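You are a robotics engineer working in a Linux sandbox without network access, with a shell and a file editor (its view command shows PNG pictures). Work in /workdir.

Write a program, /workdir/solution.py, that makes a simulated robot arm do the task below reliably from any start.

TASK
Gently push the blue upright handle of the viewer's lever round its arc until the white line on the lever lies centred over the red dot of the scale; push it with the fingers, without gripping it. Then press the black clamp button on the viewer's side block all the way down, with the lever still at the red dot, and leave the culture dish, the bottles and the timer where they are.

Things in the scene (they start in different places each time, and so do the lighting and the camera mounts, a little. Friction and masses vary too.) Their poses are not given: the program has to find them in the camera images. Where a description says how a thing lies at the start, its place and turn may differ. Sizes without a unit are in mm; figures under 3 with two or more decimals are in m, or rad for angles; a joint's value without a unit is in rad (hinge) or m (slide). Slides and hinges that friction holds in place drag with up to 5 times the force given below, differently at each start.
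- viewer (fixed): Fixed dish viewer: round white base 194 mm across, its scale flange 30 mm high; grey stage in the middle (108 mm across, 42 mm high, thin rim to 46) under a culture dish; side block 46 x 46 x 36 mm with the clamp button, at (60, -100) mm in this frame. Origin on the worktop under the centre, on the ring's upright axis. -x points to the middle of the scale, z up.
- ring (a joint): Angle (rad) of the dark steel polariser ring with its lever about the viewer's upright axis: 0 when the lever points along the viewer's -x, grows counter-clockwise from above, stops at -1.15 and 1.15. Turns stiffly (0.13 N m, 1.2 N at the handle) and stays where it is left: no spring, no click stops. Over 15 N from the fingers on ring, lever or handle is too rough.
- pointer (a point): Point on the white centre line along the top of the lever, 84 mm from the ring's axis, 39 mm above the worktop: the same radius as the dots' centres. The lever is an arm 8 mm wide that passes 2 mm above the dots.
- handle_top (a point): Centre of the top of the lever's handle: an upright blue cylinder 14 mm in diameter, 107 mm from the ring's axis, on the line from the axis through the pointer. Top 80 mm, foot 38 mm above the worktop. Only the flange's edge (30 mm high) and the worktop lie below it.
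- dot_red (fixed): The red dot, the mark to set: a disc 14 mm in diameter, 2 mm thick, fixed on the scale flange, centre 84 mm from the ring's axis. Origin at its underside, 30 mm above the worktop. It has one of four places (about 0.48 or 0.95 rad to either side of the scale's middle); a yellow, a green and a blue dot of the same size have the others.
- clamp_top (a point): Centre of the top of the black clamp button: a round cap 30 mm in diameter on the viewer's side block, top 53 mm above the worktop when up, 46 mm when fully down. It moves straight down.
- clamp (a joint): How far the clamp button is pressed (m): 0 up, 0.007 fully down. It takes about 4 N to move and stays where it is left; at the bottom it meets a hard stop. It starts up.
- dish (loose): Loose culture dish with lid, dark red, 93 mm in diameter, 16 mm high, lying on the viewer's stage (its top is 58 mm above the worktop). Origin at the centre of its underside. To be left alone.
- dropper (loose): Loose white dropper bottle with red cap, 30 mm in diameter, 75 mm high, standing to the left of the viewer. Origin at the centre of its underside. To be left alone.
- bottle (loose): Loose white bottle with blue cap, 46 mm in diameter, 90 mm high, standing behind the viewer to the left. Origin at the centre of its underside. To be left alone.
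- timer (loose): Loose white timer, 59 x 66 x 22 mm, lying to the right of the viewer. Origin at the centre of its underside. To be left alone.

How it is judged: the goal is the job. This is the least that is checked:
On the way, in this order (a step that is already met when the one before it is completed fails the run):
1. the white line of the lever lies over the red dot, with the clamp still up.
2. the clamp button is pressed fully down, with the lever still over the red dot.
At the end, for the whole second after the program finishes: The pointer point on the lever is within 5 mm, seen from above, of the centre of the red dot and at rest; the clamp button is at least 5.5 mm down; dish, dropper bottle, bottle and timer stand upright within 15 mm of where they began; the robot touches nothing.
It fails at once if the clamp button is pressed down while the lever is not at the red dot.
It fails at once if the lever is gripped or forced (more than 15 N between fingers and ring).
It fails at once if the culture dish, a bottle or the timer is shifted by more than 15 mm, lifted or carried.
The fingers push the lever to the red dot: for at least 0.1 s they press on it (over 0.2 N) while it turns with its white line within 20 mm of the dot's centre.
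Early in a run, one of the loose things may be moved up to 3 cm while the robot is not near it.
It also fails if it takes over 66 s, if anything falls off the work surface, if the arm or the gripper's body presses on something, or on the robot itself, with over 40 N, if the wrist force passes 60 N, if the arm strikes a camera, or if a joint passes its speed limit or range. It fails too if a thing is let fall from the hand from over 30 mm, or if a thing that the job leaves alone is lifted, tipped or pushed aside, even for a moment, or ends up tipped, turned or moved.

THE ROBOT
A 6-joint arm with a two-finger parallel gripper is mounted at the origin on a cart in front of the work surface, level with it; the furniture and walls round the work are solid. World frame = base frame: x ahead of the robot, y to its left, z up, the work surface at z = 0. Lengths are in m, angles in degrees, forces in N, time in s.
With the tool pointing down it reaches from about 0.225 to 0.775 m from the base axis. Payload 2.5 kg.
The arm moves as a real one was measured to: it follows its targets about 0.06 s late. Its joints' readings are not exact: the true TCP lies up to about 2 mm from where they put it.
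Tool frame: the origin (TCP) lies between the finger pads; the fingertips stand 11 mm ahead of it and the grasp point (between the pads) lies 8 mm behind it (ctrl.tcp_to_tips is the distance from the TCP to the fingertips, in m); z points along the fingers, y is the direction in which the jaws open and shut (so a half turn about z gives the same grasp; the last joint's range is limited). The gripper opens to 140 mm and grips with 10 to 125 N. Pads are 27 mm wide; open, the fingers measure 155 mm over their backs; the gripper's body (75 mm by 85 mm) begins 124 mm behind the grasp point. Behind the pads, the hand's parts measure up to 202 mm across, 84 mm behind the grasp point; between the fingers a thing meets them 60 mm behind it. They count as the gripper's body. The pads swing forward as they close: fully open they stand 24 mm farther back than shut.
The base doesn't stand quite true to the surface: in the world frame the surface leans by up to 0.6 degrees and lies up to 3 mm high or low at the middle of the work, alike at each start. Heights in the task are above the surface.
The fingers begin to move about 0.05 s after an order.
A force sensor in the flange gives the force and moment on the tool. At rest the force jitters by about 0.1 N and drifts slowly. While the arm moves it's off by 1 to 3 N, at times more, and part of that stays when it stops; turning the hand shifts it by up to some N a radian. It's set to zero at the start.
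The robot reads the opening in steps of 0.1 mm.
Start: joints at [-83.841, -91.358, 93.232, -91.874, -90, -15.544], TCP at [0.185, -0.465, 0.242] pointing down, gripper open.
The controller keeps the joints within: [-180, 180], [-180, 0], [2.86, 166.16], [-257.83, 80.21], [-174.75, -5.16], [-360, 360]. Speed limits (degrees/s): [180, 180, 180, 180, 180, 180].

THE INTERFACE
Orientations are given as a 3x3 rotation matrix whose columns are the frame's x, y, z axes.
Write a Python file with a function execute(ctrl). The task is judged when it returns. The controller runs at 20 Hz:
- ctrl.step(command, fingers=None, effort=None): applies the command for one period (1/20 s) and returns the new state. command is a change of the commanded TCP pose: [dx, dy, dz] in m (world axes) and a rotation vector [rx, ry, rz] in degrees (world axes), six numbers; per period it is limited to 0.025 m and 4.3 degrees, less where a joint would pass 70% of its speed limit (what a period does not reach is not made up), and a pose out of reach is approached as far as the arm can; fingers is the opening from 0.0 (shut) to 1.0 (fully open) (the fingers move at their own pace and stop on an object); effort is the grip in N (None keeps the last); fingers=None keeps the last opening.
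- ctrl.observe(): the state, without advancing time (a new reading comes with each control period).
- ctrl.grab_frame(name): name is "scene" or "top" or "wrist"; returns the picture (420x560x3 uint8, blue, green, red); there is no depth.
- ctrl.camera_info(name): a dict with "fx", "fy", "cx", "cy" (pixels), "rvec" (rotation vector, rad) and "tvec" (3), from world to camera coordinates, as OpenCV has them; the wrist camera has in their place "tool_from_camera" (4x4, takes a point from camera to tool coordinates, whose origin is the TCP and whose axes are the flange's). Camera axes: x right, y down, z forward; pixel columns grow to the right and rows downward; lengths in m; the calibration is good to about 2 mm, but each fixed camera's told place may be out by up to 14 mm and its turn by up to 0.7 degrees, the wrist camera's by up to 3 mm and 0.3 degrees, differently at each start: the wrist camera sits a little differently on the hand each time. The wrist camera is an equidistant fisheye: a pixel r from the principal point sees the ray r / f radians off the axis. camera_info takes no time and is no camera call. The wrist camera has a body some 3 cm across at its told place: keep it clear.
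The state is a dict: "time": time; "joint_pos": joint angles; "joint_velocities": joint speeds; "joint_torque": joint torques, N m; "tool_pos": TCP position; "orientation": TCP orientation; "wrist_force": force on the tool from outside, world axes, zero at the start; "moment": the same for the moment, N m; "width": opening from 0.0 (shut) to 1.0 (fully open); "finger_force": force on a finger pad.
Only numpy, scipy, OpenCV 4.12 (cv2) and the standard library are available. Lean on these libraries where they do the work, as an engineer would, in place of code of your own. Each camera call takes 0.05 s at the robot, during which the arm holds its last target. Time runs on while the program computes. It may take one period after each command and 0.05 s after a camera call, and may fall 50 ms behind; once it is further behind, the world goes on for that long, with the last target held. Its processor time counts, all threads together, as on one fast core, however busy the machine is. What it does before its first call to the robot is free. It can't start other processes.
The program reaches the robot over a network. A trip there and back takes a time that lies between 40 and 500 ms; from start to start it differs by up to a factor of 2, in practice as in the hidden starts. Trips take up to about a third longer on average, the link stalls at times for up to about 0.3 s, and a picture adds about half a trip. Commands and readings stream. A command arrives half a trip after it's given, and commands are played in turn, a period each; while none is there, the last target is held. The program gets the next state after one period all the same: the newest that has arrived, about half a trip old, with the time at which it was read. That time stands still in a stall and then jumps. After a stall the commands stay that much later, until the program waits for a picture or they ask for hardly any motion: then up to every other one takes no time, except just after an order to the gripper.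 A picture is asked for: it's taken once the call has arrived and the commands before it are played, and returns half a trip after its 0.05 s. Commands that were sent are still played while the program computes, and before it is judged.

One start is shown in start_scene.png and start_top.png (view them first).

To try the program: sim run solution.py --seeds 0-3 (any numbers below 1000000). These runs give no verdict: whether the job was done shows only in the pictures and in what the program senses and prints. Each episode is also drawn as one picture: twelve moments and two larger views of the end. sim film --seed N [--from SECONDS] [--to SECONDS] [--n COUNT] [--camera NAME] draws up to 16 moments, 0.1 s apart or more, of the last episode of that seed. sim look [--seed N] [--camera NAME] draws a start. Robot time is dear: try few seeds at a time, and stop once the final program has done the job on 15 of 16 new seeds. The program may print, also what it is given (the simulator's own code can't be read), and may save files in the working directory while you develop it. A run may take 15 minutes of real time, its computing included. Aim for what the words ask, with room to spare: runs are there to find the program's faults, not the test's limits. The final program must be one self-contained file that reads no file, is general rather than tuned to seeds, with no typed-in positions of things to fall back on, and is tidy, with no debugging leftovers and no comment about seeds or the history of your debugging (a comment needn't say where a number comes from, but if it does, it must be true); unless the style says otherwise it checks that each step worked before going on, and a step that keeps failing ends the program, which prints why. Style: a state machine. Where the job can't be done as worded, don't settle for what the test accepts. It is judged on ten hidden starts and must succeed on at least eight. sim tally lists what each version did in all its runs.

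View /workdir/start_scene.png

View /workdir/start_top.png

```bash
cd /workdir; ls -la; sim --help; sim run --help; sim look --help; sim film --help; nproc
```

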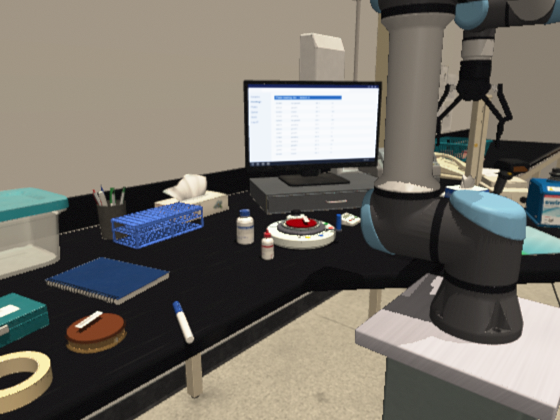

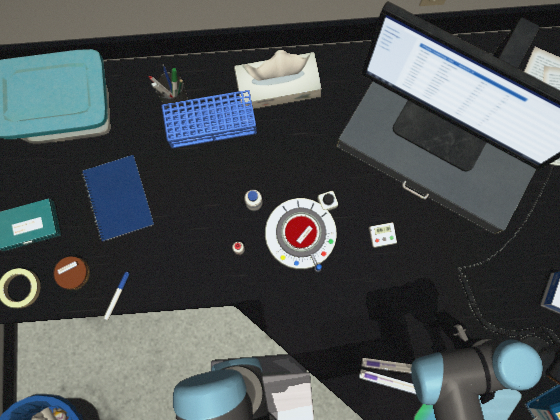

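```text
total 728
drwxr-xr-x  3 agent agent   4096 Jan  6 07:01 .
drwxr-xr-x 23 root  root    4096 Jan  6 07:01 ..
drwxr-xr-x  2 agent agent   4096 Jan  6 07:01 pics
-rw-r--r--  1 agent agent 313643 Jan  1  1970 start_scene.png
-rw-r--r--  1 agent agent 416372 Jan  1  1970 start_top.png
usage: sim [-h] {run,look,film,tally} ...

positional arguments:
  {run,look,film,tally}

options:
  -h, --help            show this help message and exit
usage: sim run [-h] [--seeds SEEDS] [--film] program

positional arguments:
  program

options:
  -h, --help     show this help message and exit
  --seeds SEEDS
  --film
usage: sim look [-h] [--seed SEED] [--camera CAMERA]

options:
  -h, --help       show this help message and exit
  --seed SEED
  --camera CAMERA
usage: sim film [-h] [--seed SEED] [--from START] [--to STOP] [--n N]
                [--camera CAMERA]

options:
  -h, --help       show this help message and exit
  --seed SEED
  --from START
  --to STOP
  --n N
  --camera CAMERA
4
```

```bash
cd /workdir; for s in 1 2 3 4; do sim look --seed $s --camera top; done; sim look --seed 1 --camera wrist; ls pics; python3 -c "import cv2,scipy;print(cv2.__version__,scipy.__version__)"; sim tally
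```

```text
picture: /workdir/pics/look_1.png
picture: /workdir/pics/look_2.png
picture: /workdir/pics/look_3.png
picture: /workdir/pics/look_4.png
picture: /workdir/pics/look_5.png
look_1.png
look_2.png
look_3.png
look_4.png
look_5.png
4.12.0 1.16.1
no runs yet
```

```bash
cd /workdir; python3 -c "
import cv2,numpy as np
im=[cv2.imread(f'pics/look_{i}.png') for i in range(1,6)]
print([i.shape for i in im])
cv2.imwrite('m.png',np.vstack([np.hstack(im[:2]),np.hstack(im[2:4])]))"
```

View /workdir/m.png

View /workdir/pics/look_5.png

```text
[(420, 560, 3), (420, 560, 3), (420, 560, 3), (420, 560, 3), (420, 560, 3)]
```

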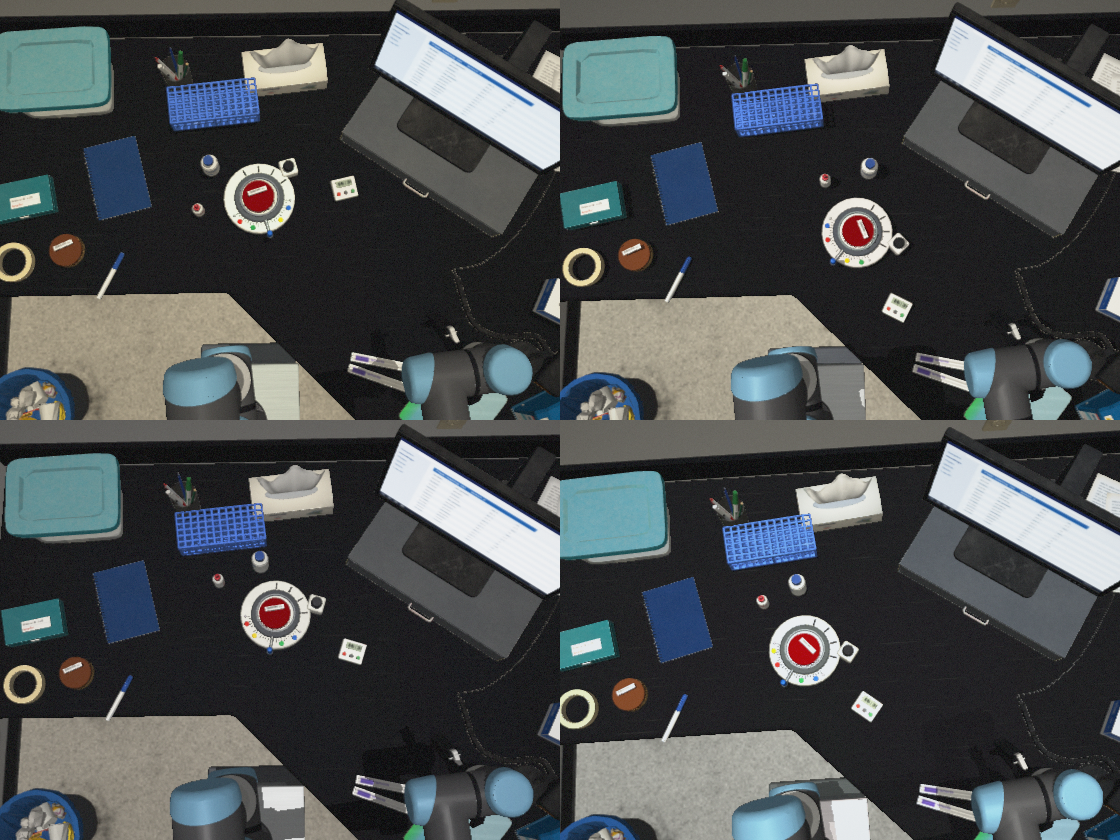

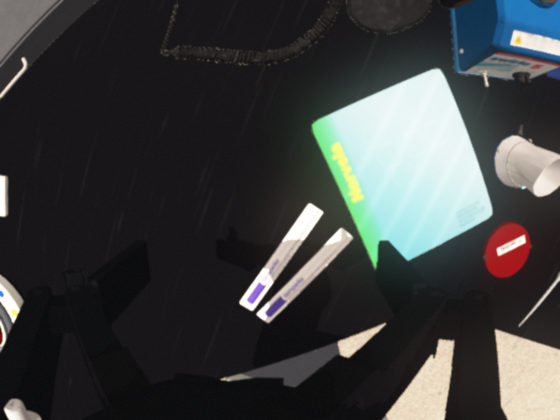

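```bash
cd /workdir; mkdir -p dev; cat > dev/p0.py <<'E'
import numpy as np, cv2, pickle
def execute(ctrl):
    np.set_printoptions(precision=4,suppress=True)
    for n in ("scene","top","wrist"): print(n, ctrl.camera_info(n))
    print(ctrl.observe(), ctrl.tcp_to_tips)
    im=ctrl.grab_frame("top")
    pickle.dump((im,ctrl.camera_info("top")),open("/workdir/dev/top.pkl","wb"))
    for i in range(25):
        s=ctrl.step([0,0,0,0,0,0],fingers=0.0); print(s["time"],s["width"],s["tool_pos"])
E
sim run dev/p0.py --seeds 1; ls dev
```

```text
seed 1: ran (2.76 s, 0.07 s of it while the program computed)
  peaks (forces smoothed over 0.04 s; joint_speed as a share of its limit): {'wrist_N': 0.3, 'joint_speed': 0.0}
  printed:
    scene {'fx': 428.1309896683714, 'fy': 428.1309896683714, 'cx': 281.348608246758, 'cy': 209.9551416381731, 'rvec': array([ 0.7923, -2.0427,  1.5581]), 'tvec': array([0.3772, 0.1783, 0.7441])}
    top {'fx': 567.3271181733165, 'fy': 567.3271181733165, 'cx': 275.3022604442984, 'cy': 210.65829779827192, 'rvec': array([ 2.1092, -2.1492,  0.1908]), 'tvec': array([-0.0778,  0.5417,  1.4671])}
    wrist {'fx': 359.394379467018, 'fy': 359.394379467018, 'cx': 288.1550875415737, 'cy': 213.42146013700216, 'tool_from_camera': array([[ 0.0008, -0.9754, -0.2203,  0.0738],
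           [ 1.    ,  0.0008,  0.0003,  0.0146],
           [-0.0002, -0.2203,  0.9754, -0.2132],
           [ 0.    ,  0.    ,  0.    ,  1.    ]])}
    {'time': 0.0, 'joint_pos': array([-83.8411, -91.3581,  93.2317, -91.8738, -90.0002, -15.5441]), 'joint_velocities': array([-0.0053,  0.0024, -0.0241, -0.0106,  0.0323,  0.0387]), 'joint_torque': array([  0.0031, -22.8016, -23.7017,  -2.6399,   0.0066,   0.0055]), 'tool_pos': array([ 0.1849, -0.4646,  0.2422]), 'orientation': array([[ 0.3698, -0.9291, -0.    ],
           [-0.9291, -0.3698, -0.    ],
           [ 0.    ,  0.    , -1.    ]]), 'wrist_force': array([0., 0., 0.]), 'moment': array([0.0145, 0.0096, 0.0054]), 'finger_force': 0.0, 'width': 0.9996857142857142} 0.011
    0.2083 0.9996857142857142 [ 0.1849 -0.4646  0.2422]
    0.2667 0.9934571428571428 [ 0.1849 -0.4646  0.2422]
    0.3083 0.9296142857142857 [ 0.1849 -0.4646  0.2422]
    0.3583 0.8408571428571429 [ 0.1849 -0.4646  0.2422]
    0.4167 0.7365285714285714 [ 0.1849 -0.4646  0.2422]
    0.4583 0.6617857142857143 [ 0.1849 -0.4646  0.2422]
    0.5083 0.57225 [ 0.1849 -0.4646  0.2422]
    0.5667 0.4687 [ 0.1849 -0.4646  0.2422]
    0.6083 0.39395714285714284 [ 0.1849 -0.4646  0.2422]
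    0.6583 0.30442142857142857 [ 0.1849 -0.4646  0.2422]
    0.7083 0.2156642857142857 [ 0.1849 -0.4646  0.2422]
    0.7667 0.11133571428571427 [ 0.1849 -0.4646  0.2422]
    0.8083 0.03659285714285714 [ 0.1849 -0.4646  0.2422]
    0.8583 0.001557142857142857 [ 0.1849 -0.4646  0.2422]
    0.9083 0.0 [ 0.1849 -0.4646  0.2422]
    0.9583 0.0 [ 0.1849 -0.4646  0.2422]
    1.0167 0.0 [ 0.1849 -0.4646  0.2422]
    1.0667 0.0 [ 0.1849 -0.4646  0.2422]
    1.1083 0.0 [ 0.1849 -0.4646  0.2422]
    1.1583 0.0 [ 0.1849 -0.4646  0.2422]
    1.2083 0.0 [ 0.1849 -0.4646  0.2422]
    1.2583 0.0 [ 0.1849 -0.4646  0.2422]
    1.3167 0.0 [ 0.1849 -0.4646  0.2422]
    1.3583 0.0 [ 0.1849 -0.4646  0.2422]
    1.4083 0.0 [ 0.1849 -0.4646  0.2422]
seed 1 drawn, picture: /workdir/pics/film_1_1.png
1 run
p0.py
top.pkl
```

```bash
cd /workdir; cat > dev/p1.py <<'E'
import numpy as np, cv2, pickle
from scipy.spatial.transform import Rotation as Rot
def down(yaw):
    c,s=np.cos(yaw),np.sin(yaw); return np.array([[c,s,0],[s,-c,0],[0,0,-1.]])
def find(im,ci):
    xs=np.arange(0.2,0.9,0.002); ys=np.arange(-0.4,0.4,0.002)
    X,Y=np.meshgrid(xs,ys,indexing='ij')
    P=np.stack([X,Y,0*X+0.04],-1)@Rot.from_rotvec(np.ravel(ci['rvec'])).as_matrix().T+np.ravel(ci['tvec'])
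    u=(P[...,0]/P[...,2]*ci['fx']+ci['cx']).astype('f4');v=(P[...,1]/P[...,2]*ci['fy']+ci['cy']).astype('f4')
    o=cv2.remap(im,u,v,cv2.INTER_LINEAR).astype('f4')
    g=np.arange(-60,61)*0.002; r=np.hypot(*np.meshgrid(g,g))
    k=lambda a,b:(((r>=a)&(r<b))/((r>=a)&(r<b)).sum()).astype('f4')
    w=o.min(2); red=(o[...,2]-o[...,:2].max(2)).clip(0)
    sc=(cv2.filter2D(w,-1,k(.072,.095)-k(.102,.118))).clip(0)*cv2.filter2D(red,-1,k(0,.045))
    i=np.unravel_index(sc.argmax(),sc.shape); return np.array([X[i],Y[i]])
def execute(ctrl):
    np.set_printoptions(precision=4,suppress=True)
    s=ctrl.observe(); st={'p':s['tool_pos'].copy(),'R':s['orientation'].copy()}
    im=ctrl.grab_frame("top"); c=find(im,ctrl.camera_info('top')); print(c)
    out=[]
    def move(p,yaw,f=None,v=0.3):
        d=np.array(p)-st['p']; rv=Rot.from_matrix(down(yaw)@st['R'].T).as_rotvec(degrees=True)
        n=int(max(np.linalg.norm(d)/v,np.linalg.norm(rv)/45,0.4)*20*1.5)
        t=np.linspace(0,1,n+1); w=np.diff(t*t*(3-2*t))
        for k in w: s=ctrl.step(np.r_[d*k,rv*k],fingers=f)
        st['p']=np.array(p);st['R']=down(yaw)
        for i in range(14):
            s=ctrl.step(np.zeros(6),fingers=f); print(round(s['time'],3),(s['tool_pos']-p)*1000,s['wrist_force']) if len(out)==0 else 0
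        im=ctrl.grab_frame('wrist'); s=ctrl.observe(); print(s['time'],s['tool_pos']-p,s['joint_pos'],s['wrist_force'])
        out.append((im,s,ctrl.camera_info('wrist')))
    move([c[0]-0.04,c[1],0.2],0)
    move([c[0]-0.04,c[1],0.13],0)
    move([c[0]-0.04,c[1],0.13],1.0)
    move([c[0]-0.107,c[1],0.11],0,0.0)
    pickle.dump(out,open("/workdir/dev/w_%d.pkl"%(c[0]*1000),"wb"))
E
sim run dev/p1.py --seeds 1; ls dev; python3 -c "
import cv2,numpy as np,pickle,glob
o=pickle.load(open(glob.glob('dev/w_*')[0],'rb'))
im=[cv2.resize(a[0],None,fx=1.6,fy=1.6,interpolation=cv2.INTER_CUBIC) for a in o]
cv2.imwrite('m.png',np.vstack([np.hstack(im[:2]),np.hstack(im[2:4])]))"
```

View /workdir/m.png

```text
seed 1: ran (11.92 s, 0.07 s of it while the program computed)
  peaks (forces smoothed over 0.04 s; joint_speed as a share of its limit): {'wrist_N': 1.21, 'joint_speed': 0.25}
  printed:
    [ 0.58  -0.044]
    2.958 [-0.5265 -0.5404  0.0255] [0.8643 4.0344 0.2464]
    3.008 [-0.0697 -0.0029 -0.0487] [1.1296 4.0611 0.0619]
    3.067 [ 0.0181  0.0808 -0.0561] [0.9554 3.6277 0.394 ]
    3.108 [ 0.0188  0.0564 -0.0377] [1.1335 3.8302 0.0185]
    3.158 [ 0.0106  0.0326 -0.0183] [1.2409 3.6318 0.0112]
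    3.217 [ 0.0025  0.0111 -0.0116] [1.2833 3.917  0.3733]
    3.258 [ 0.0016  0.0048 -0.0053] [1.3751 3.7721 0.3436]
    3.308 [ 0.0011 -0.0017 -0.0053] [ 1.209   4.0348 -0.0834]
    3.367 [ 0.0011 -0.0017 -0.0053] [1.1334 3.8137 0.4293]
    3.408 [ 0.0011 -0.0017 -0.0053] [1.3238 3.6852 0.3243]
    3.458 [ 0.0006 -0.0015  0.001 ] [1.1638 3.4912 0.3044]
    3.508 [ 0.0011 -0.0017 -0.0053] [0.9711 3.9566 0.0251]
    3.558 [ 0.0011 -0.0017 -0.0053] [1.2934 3.6003 0.1721]
    3.608 [ 0.0011 -0.0017 -0.0053] [1.0394 3.9483 0.295 ]
    3.7333 [ 0. -0. -0.] [-18.9777 -85.0547  92.9072 -97.852  -90.0002 -18.9777] [0.9487 3.6865 0.2222]
    5.1583 [ 0.  0. -0.] [ -18.977   -82.9185  101.0354 -108.1164  -90.0002  -18.9784] [1.4743 3.811  0.1217]
    7.8833 [ 0. -0. -0.] [ -18.9777  -82.9185  101.0354 -108.1164  -90.0002  -76.274 ] [-1.307   6.3224  0.5086]
    10.5917 [ 0.  0. -0.] [ -21.6984  -91.1354  112.853  -111.7178  -90.0002  -21.6991] [ 1.3951  4.0124 -0.086 ]
seed 1 drawn, picture: /workdir/pics/film_2_1.png
1 run
p0.py
p1.py
top.pkl
w_580.pkl
```

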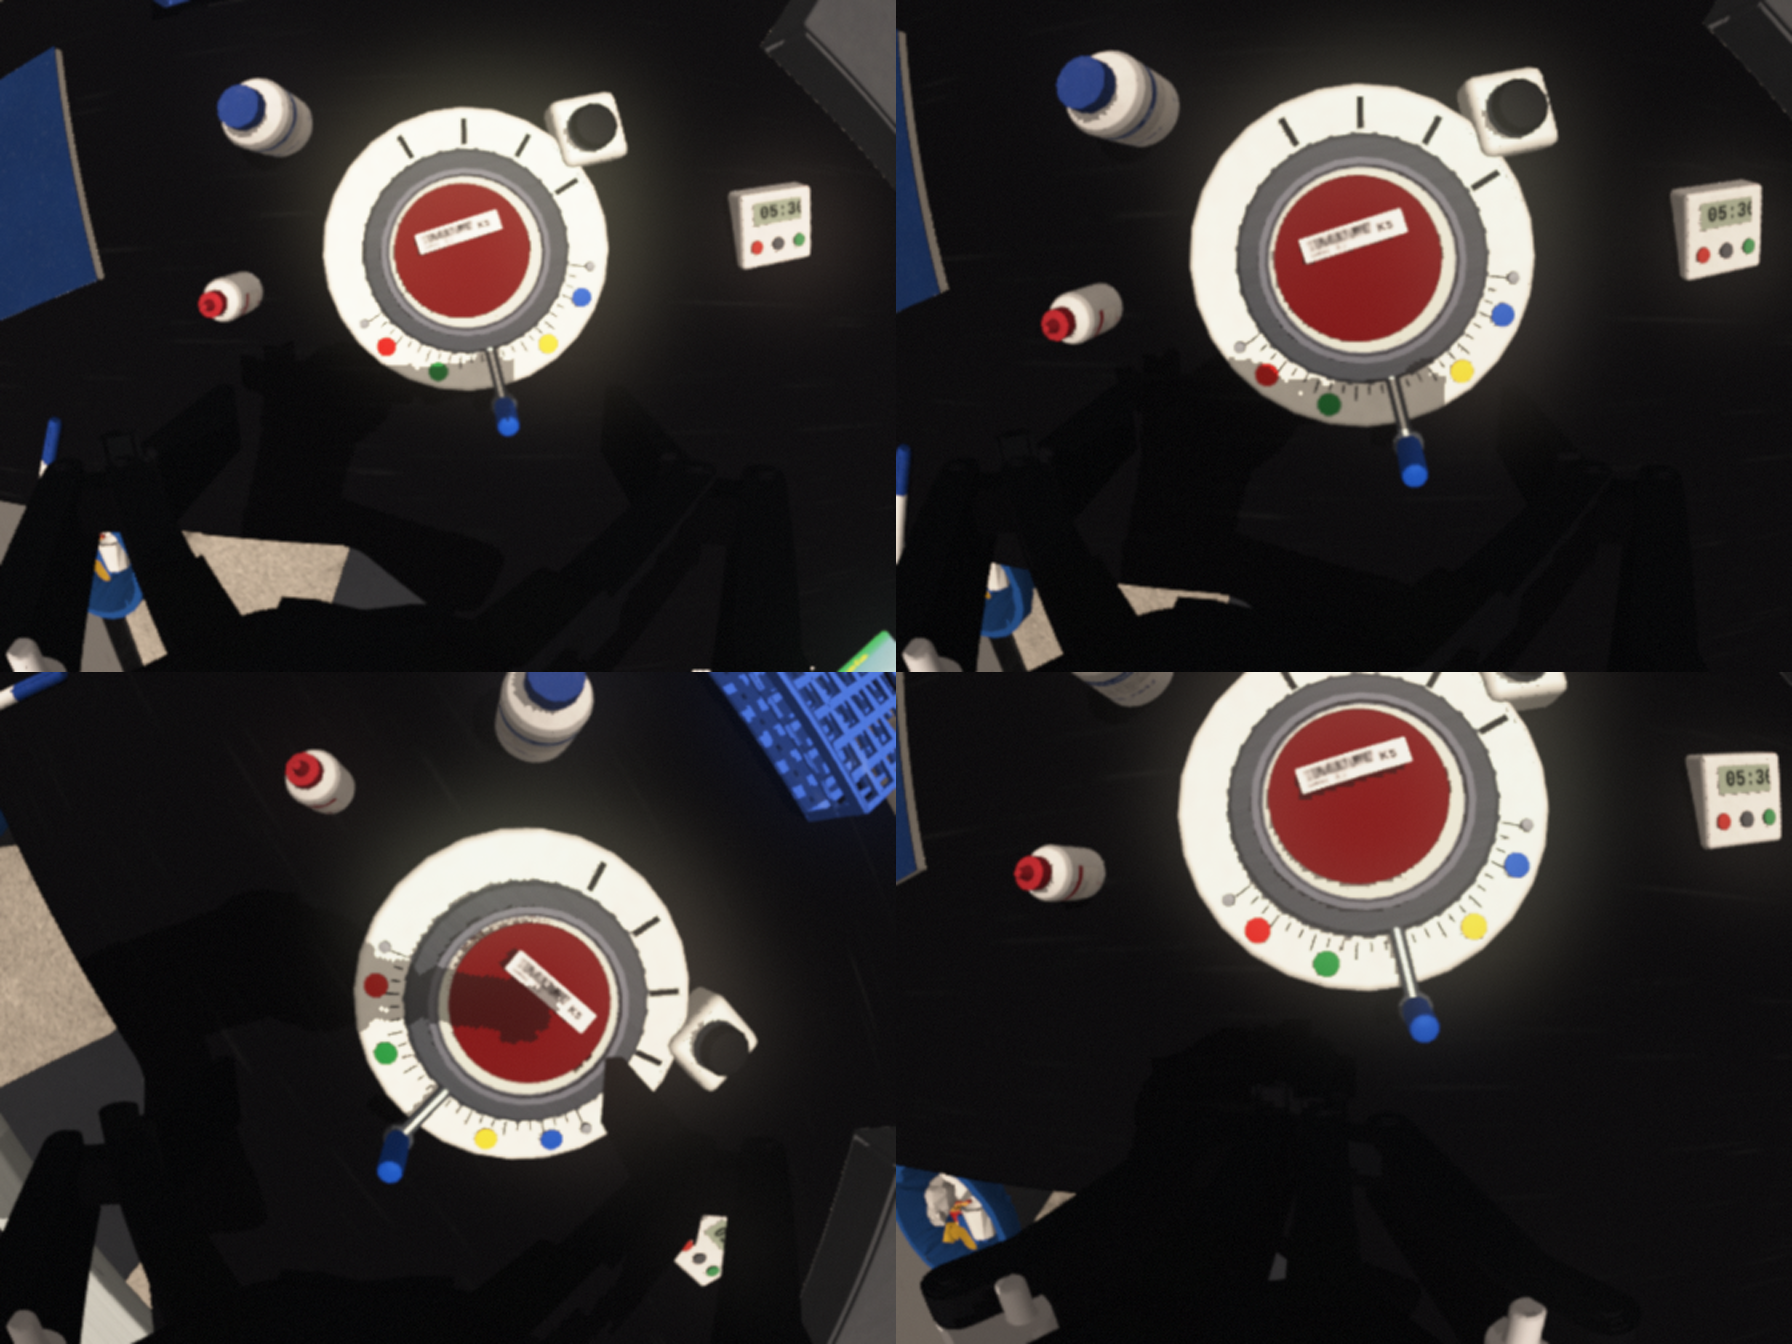

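```bash
cd /workdir; cat > dev/r.py <<'E'
import cv2,numpy as np,pickle,glob
o=pickle.load(open('dev/w_580.pkl','rb'))
def proj(P,s,ci):
    T=np.eye(4);T[:3,:3]=s['orientation'];T[:3,3]=s['tool_pos'];T=T@ci['tool_from_camera']
    Q=(P-T[:3,3])@T[:3,:3]; r=np.hypot(Q[...,0],Q[...,1]); th=np.arctan2(r,Q[...,2])/r
    return (ci['cx']+ci['fx']*th*Q[...,0]).astype('f4'),(ci['cy']+ci['fy']*th*Q[...,1]).astype('f4')
ims=[]
for im,s,ci in o:
    g=np.arange(0.15,-0.15,-0.0004);X,Y=np.meshgrid(0.58+g,-0.044+g,indexing='ij')
    r=cv2.remap(im,*proj(np.stack([X,Y,0*X+.032],-1),s,ci),cv2.INTER_CUBIC)
    for k in range(0,750,125): r[k,::4]=(0,255,255); r[::4,k]=(0,255,255)
    ims.append(r)
cv2.imwrite('m.png',np.vstack([np.hstack(ims[:2]),np.hstack(ims[2:4])]))
E
python3 dev/r.py
```

View /workdir/m.png

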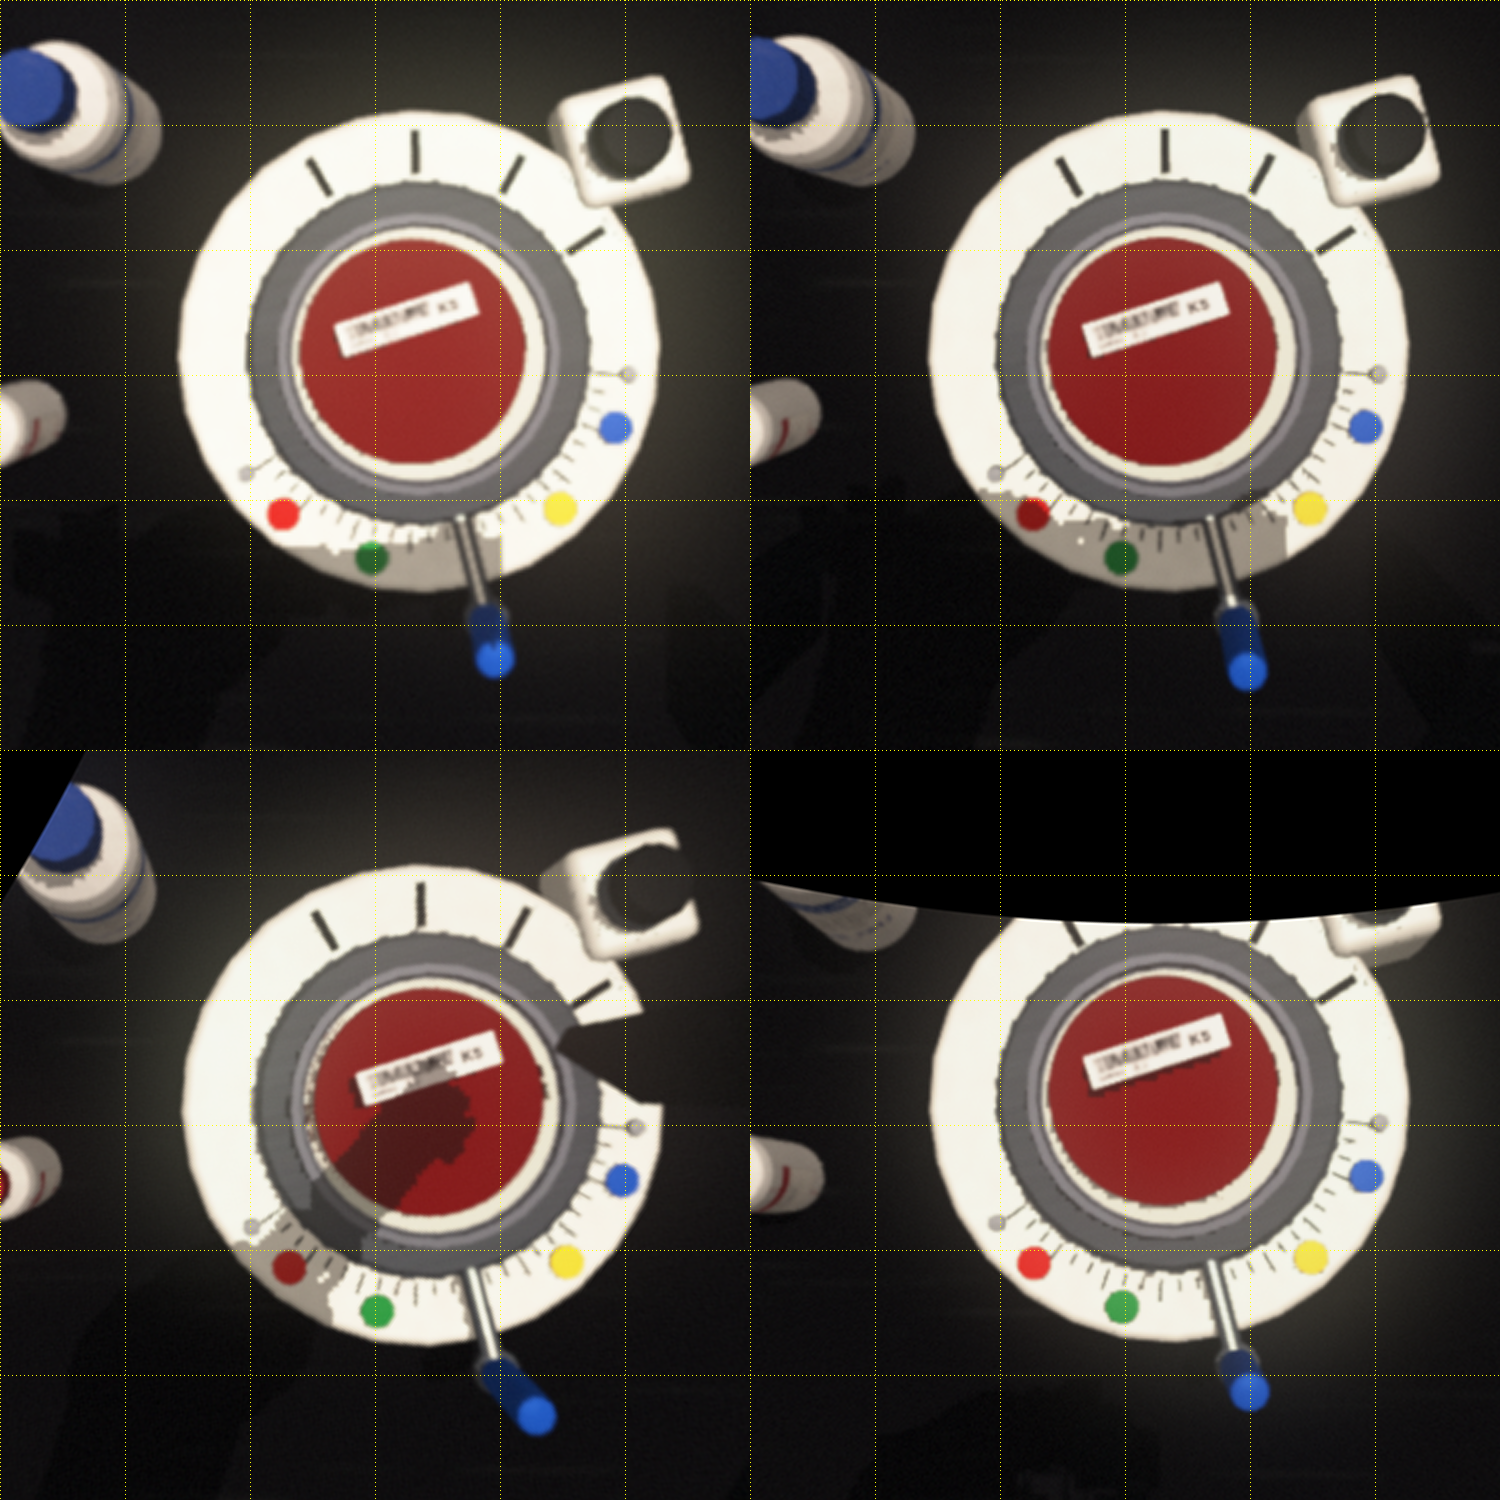

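```bash
cd /workdir; cat > solution.py <<'E'
"""Push the dish viewer's lever to the red dot, then press the clamp button.

The top camera finds the viewer roughly and the wrist camera measures it. The
back of the shut fingers pushes the handle round its arc, in ever shorter pushes
with a picture after each. The button is pressed by feel, down to its hard stop.

Units are m, rad, N and s. A bearing is a world angle about the ring's axis.
"""
from dataclasses import dataclass, replace
from enum import Enum, auto

import cv2
import numpy as np
from scipy import ndimage
from scipy.optimize import least_squares
from scipy.spatial.transform import Rotation

# The viewer; heights are above the worktop.
RIM_R, RIM_Z = 0.097, 0.030
DOT_R, DOT_Z, DOT_SIZE = 0.084, 0.032, 0.014
LINE_Z = 0.039
HANDLE_R, HANDLE_Z, HANDLE_SIZE = 0.107, 0.080, 0.014
DISH_SIZE = 0.093
BUTTON_XY, BUTTON_Z, BUTTON_SIZE = (0.060, -0.100), 0.053, 0.030
BUTTON_TRAVEL = 0.007
DOT_HUES = {"red": 0, "yellow": 55, "green": 130, "blue": 220}  # degrees

# Motion; heights are those of the fingertips above the worktop.
PERIOD = 0.05
TRAVEL_SPEED, TURN_SPEED = 0.25, 0.8
SURVEY_Z, CLEAR_Z, PUSH_Z = 0.19, 0.11, 0.062
GRIP_EFFORT = 30.0
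BUMP_FORCE = 10.0

# Pushing the lever; lengths are along the handle's arc.
CONTACT_OFFSET = HANDLE_SIZE / 2 + 0.0075  # TCP to the handle's axis at contact
STAND_OFF = 0.012
STOP_SHORT = 0.009
PUSH_SPEED, NUDGE_SPEED = 0.025, 0.010
PUSH_FORCE_LIMIT = 12.0
MAX_NUDGES = 8
AIM_TOLERANCE, ACCEPT_TOLERANCE = 0.0004, 0.0015  # white line to the dot's centre

# Pressing the button.
BUTTON_HOVER = 0.009
TOUCH_SPEED, TOUCH_FORCE = 0.005, 2.5
PRESS_STEP = 0.00025
STOP_FORCE = 28.0  # more than the button's drag can be

MAX_FAILURES = 3  # of any one state
TIME_LIMIT = 60.0


class StepFailed(Exception):
    """A step's check did not pass."""


def wrap(angle):
    return (angle + np.pi) % (2 * np.pi) - np.pi


def unit(angle):
    return np.stack([np.cos(angle), np.sin(angle)], axis=-1)


def bearing_of(offset):
    return np.arctan2(offset[..., 1], offset[..., 0])


# ------------------------------------------------------------------ seeing

class Picture:
    """A camera image that is read at points of the world."""

    def __init__(self, image, info, state=None):
        self.image = image.astype(np.float32)
        self.matrix = np.array([[info["fx"], 0, info["cx"]],
                                [0, info["fy"], info["cy"]], [0, 0, 1.0]])
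        self.fisheye = "tool_from_camera" in info
        if self.fisheye:
            mount = np.asarray(info["tool_from_camera"])
            self.axes = state["orientation"] @ mount[:3, :3]
            self.origin = state["orientation"] @ mount[:3, 3] + state["tool_pos"]
        else:
            self.axes = Rotation.from_rotvec(np.ravel(info["rvec"])).as_matrix().T
            self.origin = -self.axes @ np.ravel(info["tvec"])

    def sample(self, xy, z):
        """The colours at a 2-D array of points at height z; black outside the image."""
        rays = (np.dstack([xy, np.full(xy.shape[:2], z)]) - self.origin) @ self.axes
        flat = rays[..., :2] / rays[..., 2:]
        if self.fisheye:
            pixels = cv2.fisheye.distortPoints(flat.reshape(1, -1, 2), self.matrix, np.zeros(4))
        else:
            pixels = flat * np.diag(self.matrix)[:2] + self.matrix[:2, 2]
        pixels = pixels.reshape(xy.shape).astype(np.float32)
        return cv2.remap(self.image, pixels, None, cv2.INTER_LINEAR)

    def plan(self, centre, z, half_width, pitch):
        """A square metric view from above: its colours and its points."""
        ticks = np.arange(-half_width, half_width + pitch / 2, pitch)
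        xy = centre + np.dstack(np.meshgrid(ticks, ticks, indexing="ij"))
        return self.sample(xy, z), xy

    def polar(self, centre, z, bearings, radii):
        """Colours with a row for each bearing and a column for each radius."""
        return self.sample(centre + unit(bearings)[:, None] * radii[None, :, None], z)


@dataclass
class Viewer:
    centre: np.ndarray
    floor: float  # height of the worktop under it
    dots: dict  # bearing of each colour's dot
    lever: float  # bearing of the white line

    @property
    def yaw(self):
        """Direction of the viewer's x axis, which points away from the scale's middle."""
        return bearing_of(-unit(np.array(list(self.dots.values()))).sum(axis=0))

    @property
    def turn_left_to_go(self):
        return wrap(self.dots["red"] - self.lever)

    @property
    def miss(self):
        return abs(self.turn_left_to_go) * DOT_R


def annulus_mean(image, inner, outer, pitch):
    """The mean over an annulus round each pixel of a plan view."""
    ticks = np.arange(-round(outer / pitch), round(outer / pitch) + 1) * pitch
    radius = np.hypot(*np.meshgrid(ticks, ticks))
    kernel = ((radius >= inner) & (radius <= outer)).astype(np.float32)
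    return cv2.filter2D(image, -1, kernel / kernel.sum(), borderType=cv2.BORDER_CONSTANT)


def hue_mask(colours, hue):
    h, s, v = cv2.split(cv2.cvtColor(colours, cv2.COLOR_BGR2HSV))
    return (np.abs((h - hue + 180) % 360 - 180) < 22) & (s > 0.42) & (v > 35)


def find_base(picture, around, half_width):
    """Rough centre of the viewer: a white ring with the red dish inside."""
    pitch = 0.003
    colours, xy = picture.plan(around, RIM_Z, half_width, pitch)
    white = colours.min(axis=2)
    ring = (annulus_mean(white, 0.75 * RIM_R, RIM_R, pitch)
            - annulus_mean(white, 1.05 * RIM_R, 1.2 * RIM_R, pitch))
    dish = annulus_mean(hue_mask(colours, DOT_HUES["red"]).astype(np.float32),
                        0, DISH_SIZE / 2, pitch)
    score = ring * dish
    best = np.unravel_index(score.argmax(), score.shape)
    if score[best] < 15:
        raise StepFailed("the viewer is not in the picture")
    return xy[best]


def fit_rim(picture, centre, floor):
    """Centre and apparent radius of the flange's outer edge."""
    bearings = np.linspace(-np.pi, np.pi, 240, endpoint=False)
    for reach in (0.012, 0.004):
        radii = RIM_R + np.arange(-reach, reach, 0.0001)
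        white = picture.polar(centre, floor + RIM_Z, bearings, radii).min(axis=2)
        fall = -ndimage.gaussian_filter1d(white, 6, axis=1, order=1, mode="nearest")
        seen = fall.max(axis=1) > 1.5
        points = (centre + unit(bearings) * radii[fall.argmax(axis=1), None])[seen]
        if len(points) < len(bearings) / 3:
            raise StepFailed("the viewer's rim is not in view")
        fit = least_squares(lambda c: np.linalg.norm(points - c[:2], axis=1) - c[2],
                            [*centre, RIM_R], loss="cauchy", f_scale=0.0005, x_scale=0.001)
        centre, radius = fit.x[:2], fit.x[2]
    if np.sum(np.abs(fit.fun) < 0.001) < len(bearings) / 3 or abs(radius - RIM_R) > 0.004:
        raise StepFailed("the viewer's rim does not fit its circle")
    return centre, radius


def find_dots(picture, centre, floor):
    """The bearing of each dot that is wholly in view."""
    pitch = 0.0005
    colours, xy = picture.plan(centre, floor + DOT_Z, RIM_R, pitch)
    full_area = np.pi * (DOT_SIZE / 2 / pitch) ** 2
    dots = {}
    for name, hue in DOT_HUES.items():
        mask = hue_mask(colours, hue).astype(np.uint8)
        _, labels, stats, _ = cv2.connectedComponentsWithStats(mask)
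        fill = stats[:, cv2.CC_STAT_AREA] / full_area
        for label in np.flatnonzero((fill > 0.65) & (fill < 1.35)):
            offset = xy[labels == label].mean(axis=0) - centre
            if abs(np.linalg.norm(offset) - DOT_R) < 0.003:
                dots[name] = bearing_of(offset)
    return dots


def find_line(picture, centre, floor, around, reach):
    """Bearing of the white line: a bright stripe with the dark lever on both sides."""
    pitch = 0.0001
    bearings = around + np.arange(-reach, reach, pitch / DOT_R)
    radii = DOT_R + np.linspace(-0.008, 0.008, 17)
    white = picture.polar(centre, floor + LINE_Z, bearings, radii).min(axis=2)
    profile = ndimage.gaussian_filter1d(np.log(white + 10).mean(axis=1), 5)
    side = round(0.003 / pitch)
    left, middle, right = profile[:-2 * side], profile[side:-side], profile[2 * side:]
    contrast = middle - np.maximum(left, right)
    best = contrast.argmax()
    if contrast[best] < 0.3:
        raise StepFailed("the lever's white line is not in view")
    stripe = slice(best, best + 2 * side + 1)
    weights = np.maximum(profile[stripe] - (middle[best] - contrast[best] / 2), 0)
    return wrap(np.average(bearings[stripe], weights=weights))


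def survey_viewer(picture, around):
    """Measure the whole viewer in a wrist picture from above."""
    centre, radius = fit_rim(picture, find_base(picture, around, 0.18), 0.0)
    floor = (picture.origin[2] - RIM_Z) * (1 - RIM_R / radius)
    centre, _ = fit_rim(picture, centre, floor)
    dots = find_dots(picture, centre, floor)
    if "red" not in dots or len(dots) < 3:
        raise StepFailed(f"of the dots only {sorted(dots)} are in view")
    viewer = Viewer(centre, floor, dots, 0.0)
    viewer.lever = find_line(picture, centre, floor, viewer.yaw + np.pi, np.pi / 2)
    for hidden in DOT_HUES.keys() - dots.keys():
        dots[hidden] = viewer.lever  # the lever lies over it
    top, _ = picture.plan(centre + HANDLE_R * unit(viewer.lever), floor + HANDLE_Z,
                          HANDLE_SIZE / 4, 0.001)
    if hue_mask(top, DOT_HUES["blue"]).mean() < 0.5:
        raise StepFailed("there is no blue handle at the end of the white line")
    return viewer


def track_viewer(picture, viewer, expected_lever):
    """Measure the lever again; the dots in view place the one that it covers."""
    centre, _ = fit_rim(picture, viewer.centre, viewer.floor)
    lever = find_line(picture, centre, viewer.floor, expected_lever, 0.45)
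    shifts = [wrap(bearing - viewer.dots[name])
              for name, bearing in find_dots(picture, centre, viewer.floor).items()
              if abs(wrap(bearing - lever)) > 0.2]
    if not shifts:
        raise StepFailed("no dot is in view")
    return replace(viewer, centre=centre, lever=lever - np.median(shifts))


def find_button(picture, around, floor):
    """Centre of the black cap on the white side block, seen from straight above."""
    pitch, reach = 0.0005, 0.025
    colours, xy = picture.plan(around, floor + BUTTON_Z, reach + BUTTON_SIZE, pitch)
    white = np.log(colours.min(axis=2) + 10)
    contrast = (annulus_mean(white, 0.52 * BUTTON_SIZE, 0.66 * BUTTON_SIZE, pitch)
                - annulus_mean(white, 0, 0.5 * BUTTON_SIZE, pitch))
    contrast[np.linalg.norm(xy - around, axis=2) > reach] = 0
    best = np.unravel_index(contrast.argmax(), contrast.shape)
    if contrast[best] < 0.5:
        raise StepFailed("the clamp button is not in view")
    return xy[best]


# ------------------------------------------------------------------ moving

class Arm:
    """Moves the shut hand, pointing down. A pose is (x, y, fingertip z, yaw of tool x)."""

    def __init__(self, ctrl):
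        self.ctrl = ctrl
        self.state = ctrl.observe()
        self.camera_offset = np.asarray(ctrl.camera_info("wrist")["tool_from_camera"])[:2, 3]
        self.target = self.pose

    @property
    def pose(self):
        x, y, z = self.state["tool_pos"]
        yaw = bearing_of(self.state["orientation"][:2, 0])
        return np.array([x, y, z - self.ctrl.tcp_to_tips, yaw])

    def camera_over(self, xy, z, yaw):
        """The pose that puts the wrist camera straight above a point."""
        ahead, aside = self.camera_offset
        return np.array([*(xy - ahead * unit(yaw) - aside * unit(yaw - np.pi / 2)), z, yaw])

    def step(self, pose):
        change = pose - self.target
        command = [*change[:3], 0.0, 0.0, np.degrees(wrap(change[3]))]
        self.state = self.ctrl.step(command, fingers=0.0, effort=GRIP_EFFORT)
        self.target = np.array(pose)

    def look(self):
        """Come to rest and take a wrist picture, which waits for all commands to be played."""
        for _ in range(5):
            self.step(self.target)
        image = self.ctrl.grab_frame("wrist")
        self.step(self.target)
        return Picture(image, self.ctrl.camera_info("wrist"), self.state)

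    def resting_force(self):
        self.look()
        readings = [self.state["wrist_force"]]
        for _ in range(2):
            self.step(self.target)
            readings.append(self.state["wrist_force"])
        return np.mean(readings, axis=0)

    def follow(self, path, seconds, force_limit=None):
        """Follow path(0..1) smoothly; stop if the force changes by more than the limit."""
        zero = self.state["wrist_force"].copy()
        count = max(int(np.ceil(seconds / PERIOD)), 1)
        ramp = np.hanning(min(count, 10) + 3)[1:-1]
        for progress in np.cumsum(np.convolve(np.ones(count) / count, ramp / ramp.sum())):
            self.step(path(progress))
            force = np.linalg.norm(self.state["wrist_force"] - zero)
            if force_limit and force > force_limit:
                raise StepFailed(f"the hand met {force:.0f} N of resistance")

    def move(self, goal, speed=TRAVEL_SPEED, force_limit=None):
        start = self.target
        change = np.array(goal) - start
        change[3] = wrap(goal[3]) - wrap(start[3])  # never through the half turn
        seconds = max(np.linalg.norm(change[:3]) / speed, abs(change[3]) / TURN_SPEED, 0.2)
        self.follow(lambda progress: start + progress * change, seconds, force_limit)

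    def move_to_height(self, z, speed=TRAVEL_SPEED / 2, force_limit=None):
        self.move([*self.target[:2], z, self.target[3]], speed, force_limit)

    def move_and_look(self, goal):
        self.move(goal)
        picture = self.look()
        if np.linalg.norm((self.pose - self.target)[:3]) > 0.005:
            self.target = self.pose
            raise StepFailed("the arm did not reach its goal")
        return picture


# ------------------------------------------------------------------ the job

class State(Enum):
    FIND_VIEWER = auto()
    SURVEY = auto()
    APPROACH_HANDLE = auto()
    PUSH_LEVER = auto()
    CHECK_LEVER = auto()
    FIND_BUTTON = auto()
    PRESS_BUTTON = auto()
    CHECK_RESULT = auto()
    DONE = auto()


class Job:
    """The state machine: each state's method does its step, checks it and names the next."""

    def __init__(self, ctrl):
        self.ctrl = ctrl
        self.arm = Arm(ctrl)
        self.rough_centre = None
        self.viewer = None
        self.direction = 0.0  # of the push: +1 is counter-clockwise
        self.button = None
        # For each state: its method, and the state to go on from if it fails.
        self.table = {
            State.FIND_VIEWER: (self.find_viewer, State.FIND_VIEWER),
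            State.SURVEY: (self.survey, State.SURVEY),
            State.APPROACH_HANDLE: (self.approach_handle, State.CHECK_LEVER),
            State.PUSH_LEVER: (self.push_lever, State.CHECK_LEVER),
            State.CHECK_LEVER: (self.check_lever, State.CHECK_LEVER),
            State.FIND_BUTTON: (self.find_button, State.FIND_BUTTON),
            State.PRESS_BUTTON: (self.press_button, State.FIND_BUTTON),
            State.CHECK_RESULT: (self.check_result, State.CHECK_RESULT),
        }
        self.failures = dict.fromkeys(State, 0)
        self.state = State.FIND_VIEWER

    def run(self):
        while self.state is not State.DONE:
            if self.arm.state["time"] > TIME_LIMIT:
                return self.give_up("out of time")
            action, recovery = self.table[self.state]
            try:
                self.state = action()
            except StepFailed as failure:
                self.failures[self.state] += 1
                if self.failures[self.state] >= MAX_FAILURES:
                    return self.give_up(failure)
                print(f"{self.state.name} failed: {failure}")
                self.rise()
                self.state = recovery
        print(f"Done after {self.arm.state['time']:.1f} s.")

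    def give_up(self, reason):
        self.rise()
        print(f"Gave up in {self.state.name}: {reason}")

    def rise(self):
        if self.viewer and self.arm.target[2] < self.viewer.floor + CLEAR_Z:
            self.arm.move_to_height(self.viewer.floor + CLEAR_Z)

    def view_from_above(self, point, z, yaw):
        """A picture with the camera over a point; each retry turns the hand and its shadow."""
        yaw += 0.4 * self.failures[self.state]
        return self.arm.move_and_look(self.arm.camera_over(point, z, yaw))

    def remeasure_lever(self):
        """Measure the lever from above the scale, wherever on it the lever is."""
        viewer = self.viewer
        picture = self.view_from_above(viewer.centre - 0.04 * unit(viewer.yaw),
                                       viewer.floor + CLEAR_Z, viewer.yaw)
        around = find_line(picture, viewer.centre, viewer.floor, viewer.yaw + np.pi, np.pi / 2)
        self.viewer = track_viewer(picture, viewer, around)

    def pushing_pose(self, bearing, z):
        """Where the back of a finger lies flat against a handle at this bearing."""
        xy = (self.viewer.centre + HANDLE_R * unit(bearing)
              - self.direction * CONTACT_OFFSET * unit(bearing + np.pi / 2))
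        return np.array([*xy, self.viewer.floor + z, wrap(bearing + np.pi)])

    def sweep(self, start, turn, speed, force_limit=None):
        self.arm.follow(lambda progress: self.pushing_pose(start + progress * turn, PUSH_Z),
                        abs(turn) * HANDLE_R / speed, force_limit)
        return start + turn

    def stand_off_bearing(self):
        return self.viewer.lever - self.direction * STAND_OFF / HANDLE_R

    def find_viewer(self):
        picture = Picture(self.ctrl.grab_frame("top"), self.ctrl.camera_info("top"))
        below_camera = picture.origin + picture.axes[:, 2] * picture.origin[2] / -picture.axes[2, 2]
        self.rough_centre = find_base(picture, below_camera[:2], 0.5)
        return State.SURVEY

    def survey(self):
        outward = bearing_of(self.rough_centre)
        picture = self.view_from_above(self.rough_centre - 0.015 * unit(outward), SURVEY_Z, outward)
        self.rough_centre = find_base(picture, self.rough_centre, 0.18)
        self.viewer = survey_viewer(picture, self.rough_centre)
        print(f"Viewer at {self.viewer.centre.round(4)}, worktop at {self.viewer.floor:.4f}; "
              f"the lever has {self.viewer.turn_left_to_go:+.2f} rad to go.")
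        return State.APPROACH_HANDLE

    def approach_handle(self):
        self.direction = np.sign(self.viewer.turn_left_to_go)
        picture = self.arm.move_and_look(self.pushing_pose(self.stand_off_bearing(), CLEAR_Z))
        self.viewer = track_viewer(picture, self.viewer, self.viewer.lever)
        self.arm.move(self.pushing_pose(self.stand_off_bearing(), HANDLE_Z + 0.01), 0.08)
        self.arm.move_to_height(self.viewer.floor + PUSH_Z, 0.025, BUMP_FORCE)
        return State.PUSH_LEVER

    def push_lever(self):
        hand = self.stand_off_bearing()
        seen = self.viewer
        try:
            turn = seen.turn_left_to_go + self.direction * (STAND_OFF - STOP_SHORT) / HANDLE_R
            hand = self.sweep(hand, turn, PUSH_SPEED, PUSH_FORCE_LIMIT)
            for _ in range(MAX_NUDGES):
                seen = track_viewer(self.arm.look(), self.viewer, hand)
                to_go = self.direction * seen.turn_left_to_go * DOT_R
                print(f"  {to_go * 1000:.1f} mm to go")
                if to_go < AIM_TOLERANCE:
                    break
                share = 0.75 if to_go > 0.002 else 1.0
                hand = self.sweep(hand, share * seen.turn_left_to_go, NUDGE_SPEED, PUSH_FORCE_LIMIT)
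            else:
                raise StepFailed("the lever does not follow the fingers")
        finally:
            hand = bearing_of(-unit(self.arm.target[3]))
            self.sweep(hand, -self.direction * STAND_OFF / HANDLE_R, 2 * PUSH_SPEED)
        self.rise()
        return State.CHECK_LEVER

    def check_lever(self):
        self.remeasure_lever()
        print(f"The white line is {self.viewer.miss * 1000:.1f} mm from the red dot's centre.")
        return State.FIND_BUTTON if self.viewer.miss < ACCEPT_TOLERANCE else State.APPROACH_HANDLE

    def find_button(self):
        viewer = self.viewer
        expected = (viewer.centre + BUTTON_XY[0] * unit(viewer.yaw)
                    + BUTTON_XY[1] * unit(viewer.yaw + np.pi / 2))
        picture = self.view_from_above(expected, viewer.floor + CLEAR_Z, viewer.yaw)
        self.button = find_button(picture, expected, viewer.floor)
        print("button", self.button - expected)
        return State.PRESS_BUTTON

    def press_button(self):
        arm = self.arm
        top = self.viewer.floor + BUTTON_Z
        arm.move([*self.button, arm.target[2], arm.target[3]])
        arm.move_to_height(top + BUTTON_HOVER, 0.06, BUMP_FORCE)
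        zero = arm.resting_force()[2]

        while arm.state["wrist_force"][2] - zero < TOUCH_FORCE:
            if arm.target[2] < top - BUTTON_TRAVEL:
                raise StepFailed("the fingers did not meet the button")
            arm.step(arm.target - [0, 0, TOUCH_SPEED * PERIOD, 0])
        touch = arm.pose[2]
        print("touch", touch - top)

        arm.move_to_height(touch - 0.75 * BUTTON_TRAVEL, TOUCH_SPEED)
        while (force := arm.resting_force()[2] - zero) < STOP_FORCE:
            print(touch - arm.pose[2], touch - arm.target[2], force)
            if arm.target[2] < touch - 2 * BUTTON_TRAVEL:
                raise StepFailed("the button's stop was not felt")
            arm.step(arm.target - [0, 0, PRESS_STEP, 0])
        depth = touch - arm.pose[2]
        print(f"The button went down {depth * 1000:.1f} mm and stopped against {force:.0f} N.")
        self.rise()
        return State.CHECK_RESULT

    def check_result(self):
        self.remeasure_lever()
        print(f"The white line is {self.viewer.miss * 1000:.1f} mm from the red dot's centre.")
        return State.DONE


def execute(ctrl):
    Job(ctrl).run()
E
cat > dev/off.py <<'E'
import sys,pickle,time;sys.path.insert(0,'/workdir')
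from solution import *
im,ci=pickle.load(open('dev/top.pkl','rb'));p=Picture(im,ci);b=p.origin + p.axes[:, 2] * p.origin[2] / -p.axes[2, 2];print(b)
t=time.time();c=find_base(p,b[:2],.5);print(c,time.time()-t)
v0=None
for im,s,ci in pickle.load(open('dev/w_580.pkl','rb')):
    p=Picture(im,ci,s);t=time.time()
    try:
        v=survey_viewer(p,c);print(v,v.yaw,time.time()-t, [wrap(d-v.yaw-np.pi) for d in v.dots.values()]);v0=v0 or v
        t=time.time();print(track_viewer(p,v0,v0.lever).lever,time.time()-t)
        e=v.centre+.06*unit(v.yaw)-.1*unit(v.yaw+np.pi/2);print(find_button(p,e,v.floor)-e)
    except StepFailed as e:print(e)
E
python3 dev/off.py
cat > dev/rec.py <<'E'
import pickle,time,zlib,numpy as np
class P:
    def __init__(s,c): s.c=c;s.log=[];s.frames=[];s.tcp_to_tips=c.tcp_to_tips;s.job=None
    def observe(s): return s.c.observe()
    def camera_info(s,n): return s.c.camera_info(n)
    def grab_frame(s,n):
        im=s.c.grab_frame(n); s.frames.append((n,im,s.c.observe(),s.c.camera_info(n),s.job.state.name)); return im
    def step(s,cmd,**k):
        r=s.c.step(cmd,**k); s.log.append((s.job.state.name,np.array(cmd),r)); return r
def execute(ctrl):
    import sys,types
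    m=types.ModuleType('sol');sys.modules['sol']=m
    exec(compile(open('/workdir/solution.py').read(),'solution.py','exec'),m.__dict__)
    p=P(ctrl);p.job=m.Job(p)
    try: p.job.run()
    finally:
        n='/workdir/dev/rec_%08x.pkl'%zlib.crc32(repr(ctrl.camera_info('top')).encode());print(n)
        pickle.dump((p.log,p.frames),open(n,'wb'))
E
```

```text
[ 0.54879921 -0.08808788  0.        ]
[ 0.58279921 -0.04208788] 0.12924790382385254
Viewer(centre=array([ 0.58931919, -0.0614007 ]), floor=np.float64(-0.002532491528665163), dots={'red': np.float64(2.446898261567161), 'yellow': np.float64(-2.40938735297243), 'blue': np.float64(-1.9394508477610888), 'green': np.float64(-2.8936112486945316)}, lever=np.float64(-2.8936112486945316)) 0.40153961364284485 0.11134839057922363 [np.float64(-1.096234005665477), np.float64(0.3306656869745179), np.float64(0.8006021921858597), np.float64(-0.15355820874758308)]
-2.893579177511108 0.047867536544799805
[-0.0115 -0.0115]
Viewer(centre=array([ 0.58942934, -0.0612437 ]), floor=np.float64(-0.002196090244166409), dots={'red': np.float64(2.447671533206158), 'yellow': np.float64(-2.408298909421279), 'green': np.float64(2.916432449468952), 'blue': np.float64(-1.937844974791059)}, lever=np.float64(-2.8940179857854424)) 0.2544022858184943 0.10136103630065918 [np.float64(-0.9483234062021295), np.float64(0.4788914583500201), np.float64(-0.47956248993933537), np.float64(0.9493453929802396)]
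-2.8948943812218726 0.05013680458068848
[-0.0005  0.002 ]
Viewer(centre=array([ 0.58804268, -0.06376985]), floor=np.float64(-0.0019037067595627697), dots={'red': np.float64(2.45089516386807), 'yellow': np.float64(-2.4021112827801847), 'green': np.float64(2.920422666746024), 'blue': np.float64(-1.9330958708243902)}, lever=np.float64(-2.8836264825158198)) 0.2590542380034495 0.09803271293640137 [np.float64(-0.9497517277251726), np.float64(0.4804271328061587), np.float64(-0.48022422484721883), np.float64(0.9494425447619532)]
-2.8885477769903822 0.05234813690185547
[-0.003   0.0055]
Viewer(centre=array([ 0.58996531, -0.06166058]), floor=np.float64(-0.0026006933475574623), dots={'red': np.float64(2.4447407153055627), 'yellow': np.float64(-2.404753282877564), 'green': np.float64(2.914205201255579), 'blue': np.float64(-1.93382550790115)}, lever=np.float64(-2.8919009688863735)) 0.2550153600982795 0.10355997085571289 [np.float64(-0.9518672983825098), np.float64(0.4818240106139502), np.float64(-0.4824028124324937), np.float64(0.9527517855903636)]
-2.8930949483181583 0.053121328353881836
[-0.005   0.0045]
```

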